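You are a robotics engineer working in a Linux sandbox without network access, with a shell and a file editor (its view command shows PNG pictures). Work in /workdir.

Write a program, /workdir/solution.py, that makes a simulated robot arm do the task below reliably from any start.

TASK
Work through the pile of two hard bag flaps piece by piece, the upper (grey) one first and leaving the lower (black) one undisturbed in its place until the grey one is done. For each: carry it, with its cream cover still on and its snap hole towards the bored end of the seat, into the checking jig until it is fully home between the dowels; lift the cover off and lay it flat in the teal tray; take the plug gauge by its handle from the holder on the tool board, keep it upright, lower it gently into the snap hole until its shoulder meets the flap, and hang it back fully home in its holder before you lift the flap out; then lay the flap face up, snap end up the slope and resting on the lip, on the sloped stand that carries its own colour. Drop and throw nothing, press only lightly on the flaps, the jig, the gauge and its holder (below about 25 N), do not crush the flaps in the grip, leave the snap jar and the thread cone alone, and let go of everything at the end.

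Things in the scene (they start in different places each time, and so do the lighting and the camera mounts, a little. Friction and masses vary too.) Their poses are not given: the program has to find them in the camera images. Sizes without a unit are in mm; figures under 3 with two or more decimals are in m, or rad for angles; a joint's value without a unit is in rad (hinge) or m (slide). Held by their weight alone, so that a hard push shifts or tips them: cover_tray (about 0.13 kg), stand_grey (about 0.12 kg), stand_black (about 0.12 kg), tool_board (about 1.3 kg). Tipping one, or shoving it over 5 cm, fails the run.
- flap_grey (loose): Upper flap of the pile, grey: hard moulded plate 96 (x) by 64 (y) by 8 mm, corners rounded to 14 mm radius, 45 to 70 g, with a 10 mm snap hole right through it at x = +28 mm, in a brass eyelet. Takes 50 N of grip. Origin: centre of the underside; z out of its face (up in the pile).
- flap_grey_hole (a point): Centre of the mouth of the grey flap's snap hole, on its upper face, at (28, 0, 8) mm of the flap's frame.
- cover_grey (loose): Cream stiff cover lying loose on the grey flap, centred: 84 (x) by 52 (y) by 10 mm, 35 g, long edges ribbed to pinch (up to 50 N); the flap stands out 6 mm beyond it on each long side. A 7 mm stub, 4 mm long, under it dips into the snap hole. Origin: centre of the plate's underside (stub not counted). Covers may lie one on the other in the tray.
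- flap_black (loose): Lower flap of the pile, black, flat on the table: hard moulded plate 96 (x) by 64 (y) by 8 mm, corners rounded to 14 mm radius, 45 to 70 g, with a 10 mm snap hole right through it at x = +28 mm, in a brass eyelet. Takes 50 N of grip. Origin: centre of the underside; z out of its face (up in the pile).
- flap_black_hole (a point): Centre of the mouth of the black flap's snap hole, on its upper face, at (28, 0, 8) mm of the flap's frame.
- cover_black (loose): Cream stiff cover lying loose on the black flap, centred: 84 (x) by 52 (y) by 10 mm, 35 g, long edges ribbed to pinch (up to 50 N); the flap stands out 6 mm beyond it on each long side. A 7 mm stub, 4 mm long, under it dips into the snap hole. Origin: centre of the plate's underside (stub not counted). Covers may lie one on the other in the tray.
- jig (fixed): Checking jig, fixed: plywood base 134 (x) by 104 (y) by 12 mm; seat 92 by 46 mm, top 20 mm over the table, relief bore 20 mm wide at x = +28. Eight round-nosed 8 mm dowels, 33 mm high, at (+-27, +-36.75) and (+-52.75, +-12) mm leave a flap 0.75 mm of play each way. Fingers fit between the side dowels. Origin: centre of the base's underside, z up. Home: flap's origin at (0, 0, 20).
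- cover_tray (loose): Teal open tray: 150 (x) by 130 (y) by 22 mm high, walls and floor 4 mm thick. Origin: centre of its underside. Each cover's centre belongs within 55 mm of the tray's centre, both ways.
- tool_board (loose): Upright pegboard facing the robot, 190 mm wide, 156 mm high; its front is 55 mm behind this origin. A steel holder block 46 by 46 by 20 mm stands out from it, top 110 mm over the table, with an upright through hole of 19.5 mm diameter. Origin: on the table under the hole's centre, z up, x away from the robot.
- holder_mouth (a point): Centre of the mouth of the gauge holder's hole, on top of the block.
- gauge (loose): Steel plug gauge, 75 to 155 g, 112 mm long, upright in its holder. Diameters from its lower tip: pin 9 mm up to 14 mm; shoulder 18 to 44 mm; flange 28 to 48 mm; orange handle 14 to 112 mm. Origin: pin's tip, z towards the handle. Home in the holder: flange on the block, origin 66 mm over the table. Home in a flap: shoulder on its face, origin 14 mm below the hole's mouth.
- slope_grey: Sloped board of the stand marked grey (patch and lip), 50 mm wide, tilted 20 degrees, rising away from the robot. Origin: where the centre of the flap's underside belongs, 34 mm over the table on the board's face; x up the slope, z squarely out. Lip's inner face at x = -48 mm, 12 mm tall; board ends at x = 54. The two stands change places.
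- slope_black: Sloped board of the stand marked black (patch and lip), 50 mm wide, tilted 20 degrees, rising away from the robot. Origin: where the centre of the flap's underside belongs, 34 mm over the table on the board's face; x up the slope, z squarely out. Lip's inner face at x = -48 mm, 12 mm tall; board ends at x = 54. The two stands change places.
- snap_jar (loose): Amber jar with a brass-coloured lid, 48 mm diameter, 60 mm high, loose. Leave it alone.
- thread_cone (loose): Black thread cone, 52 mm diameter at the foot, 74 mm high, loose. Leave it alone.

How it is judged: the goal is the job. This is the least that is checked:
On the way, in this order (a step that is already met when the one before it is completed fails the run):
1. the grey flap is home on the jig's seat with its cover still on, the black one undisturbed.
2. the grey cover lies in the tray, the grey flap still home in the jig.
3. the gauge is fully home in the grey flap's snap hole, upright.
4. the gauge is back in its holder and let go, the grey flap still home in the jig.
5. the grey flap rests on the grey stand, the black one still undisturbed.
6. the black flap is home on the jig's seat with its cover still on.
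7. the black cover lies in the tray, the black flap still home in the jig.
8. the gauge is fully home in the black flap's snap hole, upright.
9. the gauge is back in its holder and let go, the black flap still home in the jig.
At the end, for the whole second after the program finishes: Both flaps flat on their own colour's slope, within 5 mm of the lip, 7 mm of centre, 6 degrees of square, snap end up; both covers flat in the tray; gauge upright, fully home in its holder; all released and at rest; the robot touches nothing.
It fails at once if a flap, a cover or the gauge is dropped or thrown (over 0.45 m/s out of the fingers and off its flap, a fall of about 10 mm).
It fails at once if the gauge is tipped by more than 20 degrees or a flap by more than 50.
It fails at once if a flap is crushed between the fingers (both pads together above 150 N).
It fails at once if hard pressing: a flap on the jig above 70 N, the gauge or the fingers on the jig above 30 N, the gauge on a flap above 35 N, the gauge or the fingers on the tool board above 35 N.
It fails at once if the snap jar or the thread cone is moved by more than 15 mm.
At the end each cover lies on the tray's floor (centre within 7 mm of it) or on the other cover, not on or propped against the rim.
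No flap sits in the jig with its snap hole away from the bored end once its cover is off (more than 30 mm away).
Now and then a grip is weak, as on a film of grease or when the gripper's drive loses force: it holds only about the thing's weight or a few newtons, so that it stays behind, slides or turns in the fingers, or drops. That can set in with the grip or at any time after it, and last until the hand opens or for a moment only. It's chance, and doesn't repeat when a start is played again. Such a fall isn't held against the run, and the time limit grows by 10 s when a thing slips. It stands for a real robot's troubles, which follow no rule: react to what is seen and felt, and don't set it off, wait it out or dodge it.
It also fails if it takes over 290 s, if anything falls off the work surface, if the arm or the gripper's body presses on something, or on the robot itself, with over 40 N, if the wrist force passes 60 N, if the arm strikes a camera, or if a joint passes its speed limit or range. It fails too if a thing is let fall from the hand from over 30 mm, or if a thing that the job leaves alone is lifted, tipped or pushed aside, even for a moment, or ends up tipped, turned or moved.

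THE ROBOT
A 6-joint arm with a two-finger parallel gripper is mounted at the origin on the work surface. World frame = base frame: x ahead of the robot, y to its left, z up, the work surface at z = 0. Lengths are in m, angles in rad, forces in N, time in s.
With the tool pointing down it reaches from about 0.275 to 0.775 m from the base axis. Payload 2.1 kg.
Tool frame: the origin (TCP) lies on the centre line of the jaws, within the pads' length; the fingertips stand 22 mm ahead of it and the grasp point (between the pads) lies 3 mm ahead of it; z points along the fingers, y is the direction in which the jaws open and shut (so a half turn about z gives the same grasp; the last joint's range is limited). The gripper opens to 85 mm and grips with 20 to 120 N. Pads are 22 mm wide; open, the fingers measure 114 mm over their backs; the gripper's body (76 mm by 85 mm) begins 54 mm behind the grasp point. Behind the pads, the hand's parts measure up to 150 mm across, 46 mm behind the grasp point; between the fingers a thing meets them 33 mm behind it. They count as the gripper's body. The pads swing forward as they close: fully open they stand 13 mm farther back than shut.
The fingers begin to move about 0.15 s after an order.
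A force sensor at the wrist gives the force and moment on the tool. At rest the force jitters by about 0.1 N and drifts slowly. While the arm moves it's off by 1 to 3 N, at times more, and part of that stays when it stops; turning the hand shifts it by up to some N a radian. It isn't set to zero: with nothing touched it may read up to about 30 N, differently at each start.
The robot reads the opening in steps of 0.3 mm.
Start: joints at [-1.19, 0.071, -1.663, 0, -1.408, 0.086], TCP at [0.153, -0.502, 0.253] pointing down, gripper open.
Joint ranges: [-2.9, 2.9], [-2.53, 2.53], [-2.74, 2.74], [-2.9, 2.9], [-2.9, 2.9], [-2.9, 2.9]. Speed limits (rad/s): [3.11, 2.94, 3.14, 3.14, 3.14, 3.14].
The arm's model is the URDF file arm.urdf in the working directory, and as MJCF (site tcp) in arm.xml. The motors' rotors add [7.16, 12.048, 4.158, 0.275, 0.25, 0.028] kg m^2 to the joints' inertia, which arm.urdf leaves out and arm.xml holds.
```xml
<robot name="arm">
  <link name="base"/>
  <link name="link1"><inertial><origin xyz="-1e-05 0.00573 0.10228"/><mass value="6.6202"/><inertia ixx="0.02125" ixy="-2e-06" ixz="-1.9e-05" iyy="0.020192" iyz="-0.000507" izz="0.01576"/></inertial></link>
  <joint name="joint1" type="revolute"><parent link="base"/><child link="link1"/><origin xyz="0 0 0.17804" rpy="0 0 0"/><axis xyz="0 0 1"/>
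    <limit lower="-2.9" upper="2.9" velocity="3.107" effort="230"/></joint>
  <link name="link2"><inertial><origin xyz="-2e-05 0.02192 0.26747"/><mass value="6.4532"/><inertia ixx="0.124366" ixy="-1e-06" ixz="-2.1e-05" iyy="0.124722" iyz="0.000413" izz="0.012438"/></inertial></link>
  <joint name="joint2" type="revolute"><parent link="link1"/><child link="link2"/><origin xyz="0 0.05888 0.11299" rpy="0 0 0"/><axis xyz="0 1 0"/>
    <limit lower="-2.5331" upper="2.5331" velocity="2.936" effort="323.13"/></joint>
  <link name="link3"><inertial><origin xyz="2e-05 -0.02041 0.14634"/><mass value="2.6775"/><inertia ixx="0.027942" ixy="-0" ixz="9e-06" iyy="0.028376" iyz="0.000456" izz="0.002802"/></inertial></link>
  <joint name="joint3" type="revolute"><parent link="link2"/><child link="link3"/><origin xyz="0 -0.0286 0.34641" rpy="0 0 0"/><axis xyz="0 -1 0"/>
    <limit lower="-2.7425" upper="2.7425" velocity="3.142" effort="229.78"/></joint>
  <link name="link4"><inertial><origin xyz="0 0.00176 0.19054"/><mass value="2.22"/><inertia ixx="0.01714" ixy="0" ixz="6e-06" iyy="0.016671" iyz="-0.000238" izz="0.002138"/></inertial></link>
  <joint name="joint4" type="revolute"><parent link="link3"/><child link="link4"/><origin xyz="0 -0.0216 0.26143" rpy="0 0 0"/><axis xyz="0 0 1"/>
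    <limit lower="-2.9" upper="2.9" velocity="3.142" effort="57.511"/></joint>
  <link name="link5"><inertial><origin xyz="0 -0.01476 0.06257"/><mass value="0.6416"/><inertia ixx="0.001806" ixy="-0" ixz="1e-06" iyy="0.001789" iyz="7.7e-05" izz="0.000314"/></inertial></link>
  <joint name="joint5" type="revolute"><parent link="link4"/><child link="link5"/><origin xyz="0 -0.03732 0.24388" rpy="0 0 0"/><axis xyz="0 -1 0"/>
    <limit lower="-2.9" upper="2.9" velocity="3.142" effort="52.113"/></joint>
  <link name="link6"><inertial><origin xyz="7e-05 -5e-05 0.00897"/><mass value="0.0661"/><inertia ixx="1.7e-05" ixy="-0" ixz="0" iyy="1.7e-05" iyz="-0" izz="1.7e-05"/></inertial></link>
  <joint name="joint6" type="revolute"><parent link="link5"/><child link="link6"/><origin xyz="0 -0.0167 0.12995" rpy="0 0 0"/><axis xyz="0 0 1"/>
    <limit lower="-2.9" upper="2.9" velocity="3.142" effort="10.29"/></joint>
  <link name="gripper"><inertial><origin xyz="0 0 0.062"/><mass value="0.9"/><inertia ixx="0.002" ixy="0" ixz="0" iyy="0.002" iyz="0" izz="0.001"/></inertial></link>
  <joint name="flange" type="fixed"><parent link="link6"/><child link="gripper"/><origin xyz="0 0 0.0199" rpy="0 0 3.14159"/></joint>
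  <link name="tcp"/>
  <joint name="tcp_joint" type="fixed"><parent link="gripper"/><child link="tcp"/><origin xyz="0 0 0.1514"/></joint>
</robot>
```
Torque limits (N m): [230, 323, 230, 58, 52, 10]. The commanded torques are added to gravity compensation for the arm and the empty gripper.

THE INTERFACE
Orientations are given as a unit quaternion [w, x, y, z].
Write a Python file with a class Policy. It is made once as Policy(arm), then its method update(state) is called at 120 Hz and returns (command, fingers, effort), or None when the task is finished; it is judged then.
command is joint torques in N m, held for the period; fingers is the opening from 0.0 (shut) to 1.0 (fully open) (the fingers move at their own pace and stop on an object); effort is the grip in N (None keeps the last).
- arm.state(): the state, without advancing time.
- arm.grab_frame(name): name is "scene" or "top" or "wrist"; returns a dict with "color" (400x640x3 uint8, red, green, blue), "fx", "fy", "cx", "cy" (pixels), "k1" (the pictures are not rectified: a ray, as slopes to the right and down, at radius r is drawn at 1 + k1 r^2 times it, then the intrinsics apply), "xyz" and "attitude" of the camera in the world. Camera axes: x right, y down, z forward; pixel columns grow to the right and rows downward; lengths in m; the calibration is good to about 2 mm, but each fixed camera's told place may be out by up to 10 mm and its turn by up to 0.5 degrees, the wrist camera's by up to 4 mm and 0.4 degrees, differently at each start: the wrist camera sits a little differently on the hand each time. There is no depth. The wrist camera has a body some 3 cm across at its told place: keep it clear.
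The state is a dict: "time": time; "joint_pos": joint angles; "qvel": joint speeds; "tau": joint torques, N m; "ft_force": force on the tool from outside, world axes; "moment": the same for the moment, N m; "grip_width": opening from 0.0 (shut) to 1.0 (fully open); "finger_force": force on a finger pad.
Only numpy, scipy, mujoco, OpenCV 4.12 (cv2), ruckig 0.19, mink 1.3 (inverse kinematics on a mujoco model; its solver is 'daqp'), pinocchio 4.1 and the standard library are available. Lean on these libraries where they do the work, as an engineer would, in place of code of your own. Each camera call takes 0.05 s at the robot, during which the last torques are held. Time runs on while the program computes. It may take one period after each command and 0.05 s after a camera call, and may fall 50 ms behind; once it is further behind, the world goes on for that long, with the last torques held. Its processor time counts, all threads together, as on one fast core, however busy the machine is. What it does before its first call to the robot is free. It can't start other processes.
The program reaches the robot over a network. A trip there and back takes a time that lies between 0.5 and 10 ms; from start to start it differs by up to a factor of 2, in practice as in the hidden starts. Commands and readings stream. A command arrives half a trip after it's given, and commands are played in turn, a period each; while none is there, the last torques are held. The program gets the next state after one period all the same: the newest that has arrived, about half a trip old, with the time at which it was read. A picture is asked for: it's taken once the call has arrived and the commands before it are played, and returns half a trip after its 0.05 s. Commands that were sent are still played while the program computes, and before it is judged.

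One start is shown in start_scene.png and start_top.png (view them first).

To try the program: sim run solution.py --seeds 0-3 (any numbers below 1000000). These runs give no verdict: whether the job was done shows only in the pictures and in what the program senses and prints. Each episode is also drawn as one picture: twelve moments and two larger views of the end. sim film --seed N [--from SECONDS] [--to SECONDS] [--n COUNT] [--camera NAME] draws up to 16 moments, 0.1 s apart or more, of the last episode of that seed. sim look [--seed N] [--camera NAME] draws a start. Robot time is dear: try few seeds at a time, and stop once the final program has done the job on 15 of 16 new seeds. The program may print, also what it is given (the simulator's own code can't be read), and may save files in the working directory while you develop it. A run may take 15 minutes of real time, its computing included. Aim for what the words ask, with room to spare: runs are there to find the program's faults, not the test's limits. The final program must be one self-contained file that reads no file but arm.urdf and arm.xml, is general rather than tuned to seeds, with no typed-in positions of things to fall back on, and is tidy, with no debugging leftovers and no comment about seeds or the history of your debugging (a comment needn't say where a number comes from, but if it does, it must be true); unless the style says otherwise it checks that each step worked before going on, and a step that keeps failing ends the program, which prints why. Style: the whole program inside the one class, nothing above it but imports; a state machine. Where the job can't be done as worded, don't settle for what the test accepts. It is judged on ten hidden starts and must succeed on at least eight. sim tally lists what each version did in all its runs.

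```bash
cd /workdir; ls -la; cat arm.xml; sim --help; nproc; python3 -V
```

View /workdir/start_scene.png

View /workdir/start_top.png

```text
total 712
drwxr-xr-x  3 agent agent   4096 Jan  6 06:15 .
drwxr-xr-x 23 root  root    4096 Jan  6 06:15 ..
-rw-r--r--  1 agent agent   3038 Jan  1  1970 arm.urdf
-rw-r--r--  1 agent agent   2074 Jan  1  1970 arm.xml
drwxr-xr-x  2 agent agent   4096 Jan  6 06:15 pics
-rw-r--r--  1 agent agent 345480 Jan  1  1970 start_scene.png
-rw-r--r--  1 agent agent 358911 Jan  1  1970 start_top.png
<mujoco model="arm">
  <compiler angle="radian" eulerseq="XYZ"/>
  <worldbody>
    <body name="link1" pos="0 0 0.17804" euler="0 0 0">
      <joint name="joint1" axis="0 0 1" range="-2.9 2.9" armature="7.16"/>
      <inertial pos="-1e-05 0.00573 0.10228" mass="6.6202" fullinertia="0.02125 0.020192 0.01576 -2e-06 -1.9e-05 -0.000507"/>
      <body name="link2" pos="0 0.05888 0.11299" euler="0 0 0">
        <joint name="joint2" axis="0 1 0" range="-2.5331 2.5331" armature="12"/>
        <inertial pos="-2e-05 0.02192 0.26747" mass="6.4532" fullinertia="0.124366 0.124722 0.012438 -1e-06 -2.1e-05 0.000413"/>
        <body name="link3" pos="0 -0.0286 0.34641" euler="0 0 0">
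          <joint name="joint3" axis="0 -1 0" range="-2.7425 2.7425" armature="4.16"/>
          <inertial pos="2e-05 -0.02041 0.14634" mass="2.6775" fullinertia="0.027942 0.028376 0.002802 -0 9e-06 0.000456"/>
          <body name="link4" pos="0 -0.0216 0.26143" euler="0 0 0">
            <joint name="joint4" axis="0 0 1" range="-2.9 2.9" armature="0.275"/>
            <inertial pos="0 0.00176 0.19054" mass="2.22" fullinertia="0.01714 0.016671 0.002138 0 6e-06 -0.000238"/>
            <body name="link5" pos="0 -0.03732 0.24388" euler="0 0 0">
              <joint name="joint5" axis="0 -1 0" range="-2.9 2.9" armature="0.25"/>
              <inertial pos="0 -0.01476 0.06257" mass="0.6416" fullinertia="0.001806 0.001789 0.000314 -0 1e-06 7.7e-05"/>
              <body name="link6" pos="0 -0.0167 0.12995" euler="0 0 0">
                <joint name="joint6" axis="0 0 1" range="-2.9 2.9" armature="0.0277"/>
                <inertial pos="7e-05 -5e-05 0.00897" mass="0.0661" fullinertia="1.7e-05 1.7e-05 1.7e-05 -0 0 -0"/>
                <body name="gripper" pos="0 0 0.0199" euler="0 0 3.14159">
                  <inertial pos="0 0 0.062" mass="0.9" diaginertia="0.002 0.002 0.001"/>
                  <site name="tcp" pos="0 0 0.1514"/>
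                </body>
              </body>
            </body>
          </body>
        </body>
      </body>
    </body>
  </worldbody>
</mujoco>usage: sim [-h] {run,look,film,tally} ...

positional arguments:
  {run,look,film,tally}

options:
  -h, --help            show this help message and exit
4
Python 3.13.15
```

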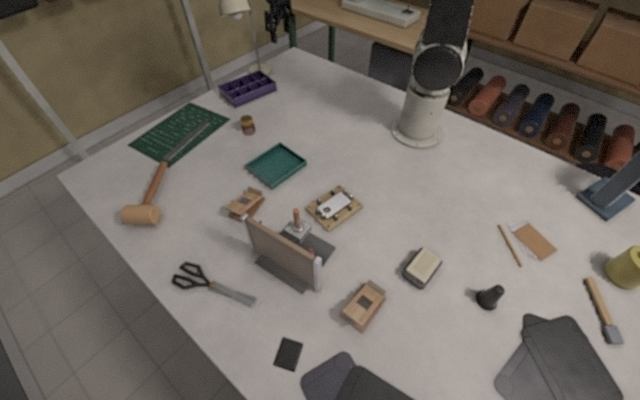

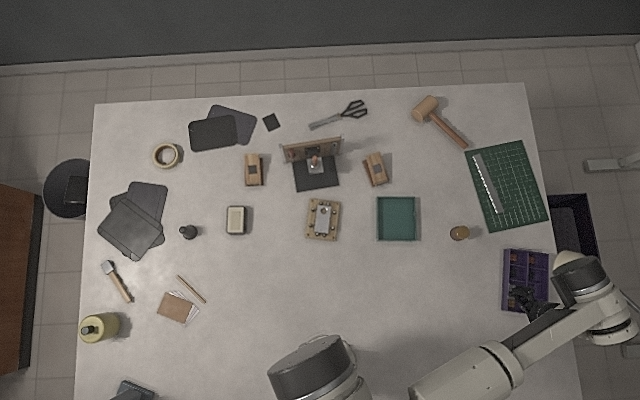

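```bash
cd /workdir; for c in run look film tally; do sim $c --help; done; ls pics; sim tally
```

```bash
cd /workdir; for s in 1 2 3 4 5 6; do sim look --seed $s --camera top; done; sim look --seed 1 --camera wrist; ls pics
```

```text
usage: sim run [-h] [--seeds SEEDS] [--film] program

positional arguments:
  program

options:
  -h, --help     show this help message and exit
  --seeds SEEDS
  --film
usage: sim look [-h] [--seed SEED] [--camera CAMERA]

options:
  -h, --help       show this help message and exit
  --seed SEED
  --camera CAMERA
usage: sim film [-h] [--seed SEED] [--from START] [--to STOP] [--n N]
                [--camera CAMERA]

options:
  -h, --help       show this help message and exit
  --seed SEED
  --from START
  --to STOP
  --n N
  --camera CAMERA
usage: sim tally [-h] [program]

positional arguments:
  program

options:
  -h, --help  show this help message and exit
no runs yet
```

```text
picture: /workdir/pics/look_1.png
picture: /workdir/pics/look_2.png
picture: /workdir/pics/look_3.png
picture: /workdir/pics/look_4.png
picture: /workdir/pics/look_5.png
picture: /workdir/pics/look_6.png
picture: /workdir/pics/look_7.png
look_1.png
look_2.png
look_3.png
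look_4.png
look_5.png
look_6.png
look_7.png
```

```bash
cd /workdir; python3 -c "
import cv2,numpy as np
ims=[cv2.imread(f'pics/look_{i}.png') for i in range(1,7)]
print(ims[0].shape)
ims=[cv2.resize(i[100:290,150:490],None,fx=2.5,fy=2.5,interpolation=cv2.INTER_CUBIC) for i in ims]
cv2.imwrite('pics/m.png',np.vstack([np.hstack(ims[i:i+2]) for i in (0,2,4)]))"
```

View /workdir/pics/m.png

View /workdir/pics/look_7.png

```text
(400, 640, 3)
```

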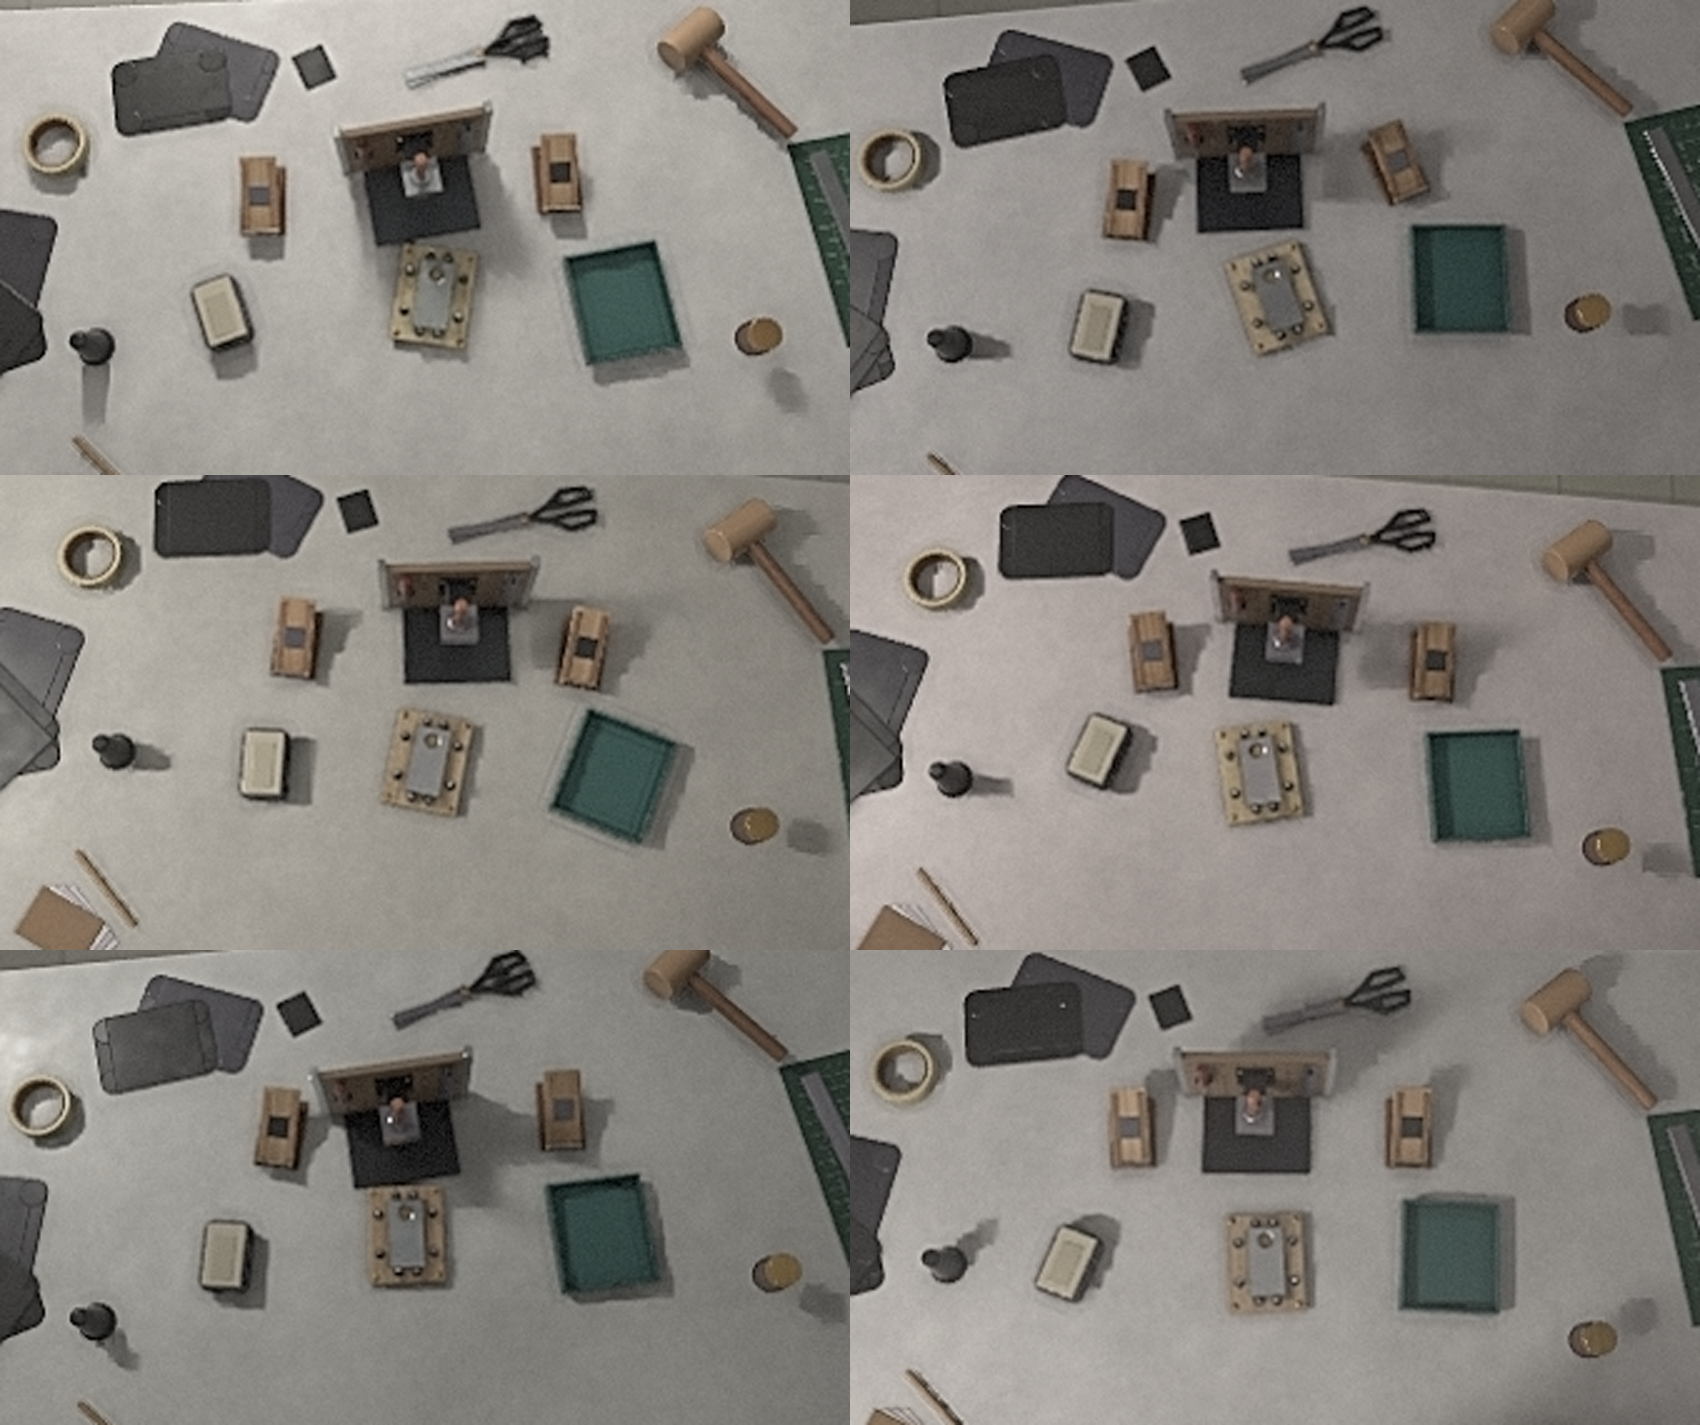

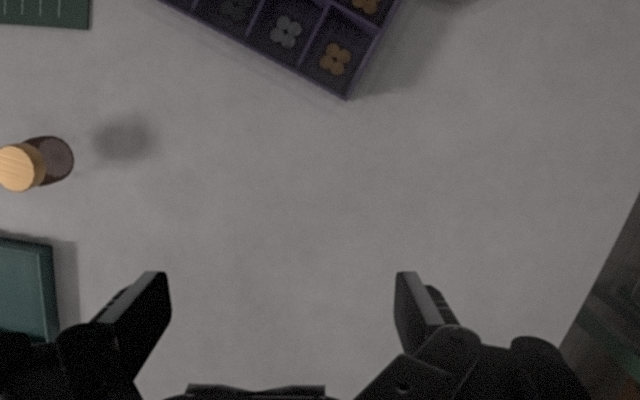

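```bash
cd /workdir; mkdir -p dev; cat > dev/probe0.py <<'E'
import numpy as np, pickle, mujoco
from scipy.spatial.transform import Rotation as Rot
class Policy:
    def __init__(s, arm):
        s.arm=arm
        m=mujoco.MjModel.from_xml_path('arm.xml'); d=mujoco.MjData(m)
        st=arm.state(); print(st)
        d.qpos[:]=st['joint_pos']; mujoco.mj_forward(m,d)
        p=d.site_xpos[0]; R=d.site_xmat[0].reshape(3,3)
        print(p,R)
        out={}
        for n in ('scene','top','wrist'):
            f=arm.grab_frame(n); out[n]=f
            print(n,{k:v for k,v in f.items() if k!='color'})
        Rc=Rot.from_quat(f['attitude'],scalar_first=True).as_matrix()
        print(R.T@(np.array(f['xyz'])-p)); print(R.T@Rc)
        pickle.dump(out,open('dev/f0.pkl','wb'))
        s.n=0
    def update(s,st):
        s.n+=1
        if s.n<6: print(st)
        if s.n>10: return None
        return np.zeros(6),1.0,None
E
time sim run dev/probe0.py --seeds 1
```

```text
seed 1: ran (1.56 s)
  peaks (forces smoothed over 0.04 s; joint_speed as a share of its limit): {'wrist_N': 0.02, 'joint_speed': 0.0}
  printed:
    {'time': 0.0, 'joint_pos': array([-1.18949802e+00,  7.09506101e-02, -1.66374420e+00,  5.95865339e-05,
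           -1.40770111e+00,  8.65059124e-02]), 'qvel': array([-1.50159121e-04,  1.56963233e-04, -6.92890855e-04, -3.76278885e-05,
            8.69919505e-04,  6.70914718e-04]), 'tau': array([ 3.96277237e-03, -2.41616085e+01,  2.13732933e+01, -7.83560833e-01,
            4.83006949e-03,  3.42010350e-03]), 'ft_force': array([  2.05103801, -13.04885435,  -5.92250309]), 'moment': array([ 0.04392296, -0.00207549,  0.0379803 ]), 'finger_force': 0.0, 'grip_width': 1.0008196721311475}
    [ 0.15249979 -0.50216854  0.25286613] [[ 2.90534367e-01 -9.56864526e-01 -2.44342028e-04]
     [-9.56864219e-01 -2.90534470e-01  7.67454692e-04]
     [-8.05339952e-04  1.08301807e-05 -9.99999676e-01]]
    scene {'fx': 298.58438419625975, 'fy': 298.58438419625975, 'cx': 324.4645082818767, 'cy': 198.62954089035452, 'k1': -0.04887241367883583, 'xyz': array([0.8748911 , 0.2638231 , 0.68697008]), 'attitude': array([-0.14502093,  0.44223597,  0.84322134, -0.26902424])}
    top {'fx': 361.1483333581123, 'fy': 361.1483333581123, 'cx': 318.94247342019935, 'cy': 200.0037716114892, 'k1': -0.025584768736388052, 'xyz': array([0.2458631 , 0.01000979, 1.22336751]), 'attitude': array([ 0.085294  , -0.68813195,  0.71614011, -0.07964099])}
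    wrist {'fx': 383.151344339975, 'fy': 383.151344339975, 'cx': 318.02295000706016, 'cy': 204.1873413030566, 'k1': -0.09489004685811399, 'xyz': array([ 0.16319885, -0.57212953,  0.37300919]), 'attitude': array([-0.02100989, -0.14561435,  0.97926764,  0.13924773])}
    [ 0.06995486  0.01008983 -0.12019932]
    [[ 5.30041315e-04 -9.60561684e-01 -2.78066484e-01]
     [ 9.99999688e-01  3.46392893e-04  7.09576383e-04]
     [-5.85271632e-04 -2.78066773e-01  9.60561569e-01]]
    {'time': 0.1667, 'joint_pos': array([-1.18950233e+00,  7.09489241e-02, -1.66374557e+00,  4.51124009e-05,
           -1.40770865e+00,  8.65074923e-02]), 'qvel': array([ 4.99913005e-04,  3.46147804e-04, -2.37679612e-05,  2.72161726e-04,
            2.87118517e-04, -4.11602991e-04]), 'tau': array([-5.17423890e-03, -2.41317834e+01,  2.13593530e+01, -7.92903007e-01,
            2.38028851e-04, -4.39918498e-04]), 'ft_force': array([  2.03682961, -12.95630776,  -5.95573799]), 'moment': array([ 0.02365097, -0.02401989,  0.03233481]), 'finger_force': 0.0, 'grip_width': 1.0008196721311475}
    {'time': 0.175, 'joint_pos': array([-1.18950336e+00,  7.09425693e-02, -1.66375977e+00,  7.82791501e-05,
           -1.40769685e+00,  8.64929649e-02]), 'qvel': array([-9.39422530e-05,  2.36958456e-04,  5.69555140e-05,  5.03416474e-04,
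           -9.68690610e-04,  1.97432685e-04]), 'tau': array([-5.83664447e-05, -2.41280172e+01,  2.13669724e+01, -7.90323181e-01,
           -5.18109073e-03,  1.38346292e-03]), 'ft_force': array([  2.07486946, -13.09201804,  -6.03774762]), 'moment': array([ 0.03245017, -0.01360331,  0.03486891]), 'finger_force': 0.0, 'grip_width': 1.0008196721311475}
    {'time': 0.1833, 'joint_pos': array([-1.18950674e+00,  7.09575809e-02, -1.66374006e+00,  6.50306838e-05,
           -1.40769825e+00,  8.64834638e-02]), 'qvel': array([-4.58309310e-05,  8.87427794e-04,  8.16954675e-05, -1.20067710e-04,
           -3.67263419e-04, -8.85903656e-05]), 'tau': array([ 3.37236560e-04, -2.41366102e+01,  2.13592465e+01, -7.89417589e-01,
           -6.29047199e-03,  5.78755124e-05]), 'ft_force': array([  2.09183963, -13.0096159 ,  -5.88665382]), 'moment': array([ 0.02278316, -0.00110529,  0.03200209]), 'finger_force': 0.0, 'grip_width': 1.0008196721311475}
    {'time': 0.1917, 'joint_pos': array([-1.18951116e+00,  7.09477417e-02, -1.66374893e+00,  7.82141617e-05,
           -1.40771384e+00,  8.64954889e-02]), 'qvel': array([-5.71140355e-04, -2.88292615e-04, -2.55072320e-04, -3.40035005e-04,
            4.70856822e-04,  2.84170837e-05]), 'tau': array([-7.84944463e-04, -2.41324740e+01,  2.13686762e+01, -7.86123977e-01,
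           -8.63807230e-03, -5.08686618e-03]), 'ft_force': array([  2.08343819, -13.06798856,  -5.98394066]), 'moment': array([ 0.04259335, -0.010464  ,  0.03292564]), 'finger_force': 0.0, 'grip_width': 1.0008196721311475}
    {'time': 0.2, 'joint_pos': array([-1.18950517e+00,  7.09476403e-02, -1.66374909e+00,  5.76594143e-05,
           -1.40770703e+00,  8.65104334e-02]), 'qvel': array([-0.00024597, -0.0004862 ,  0.00019412,  0.00078735, -0.00100408,
           -0.00060356]), 'tau': array([ 1.14724508e-03, -2.41338562e+01,  2.13636530e+01, -7.91267758e-01,
            3.77974987e-04,  2.47651132e-03]), 'ft_force': array([  2.00031836, -13.1008922 ,  -6.03246376]), 'moment': array([ 0.04244425, -0.00486938,  0.03344665]), 'finger_force': 0.0, 'grip_width': 1.0008196721311475}
seed 1 drawn, picture: /workdir/pics/film_1_1.png
1 run

real	0m10.554s
user	0m0.053s
sys	0m0.009s
```

```bash
cd /workdir; cat > dev/u.py <<'E'
import numpy as np, cv2, pickle
from scipy.spatial.transform import Rotation as Rot
def proj(f,P):
    R=Rot.from_quat(f['attitude'],scalar_first=True).as_matrix()
    c=(np.asarray(P)-f['xyz'])@R
    s=c[...,:2]/c[...,2:]
    s=s*(1+f['k1']*(s**2).sum(-1,keepdims=True))
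    return s*[f['fx'],f['fy']]+[f['cx'],f['cy']]
def ortho(f,x0,x1,y0,y1,z,res):
    X,Y=np.meshgrid(np.arange(x1,x0,-res),np.arange(y1,y0,-res),indexing='ij')
    uv=proj(f,np.stack([X,Y,X*0+z],-1)).astype(np.float32)
    return cv2.remap(f['color'],uv[...,0],uv[...,1],cv2.INTER_CUBIC)
E
cd dev; python3 -c "
from u import *
F=pickle.load(open('f0.pkl','rb'))
a=ortho(F['top'],0.2,0.8,-0.6,0.6,0.02,0.001);b=ortho(F['scene'],0.2,0.8,-0.6,0.6,0.02,0.001)
cv2.imwrite('../pics/m.png',np.vstack([a,b])[...,::-1])"
```

View /workdir/pics/m.png

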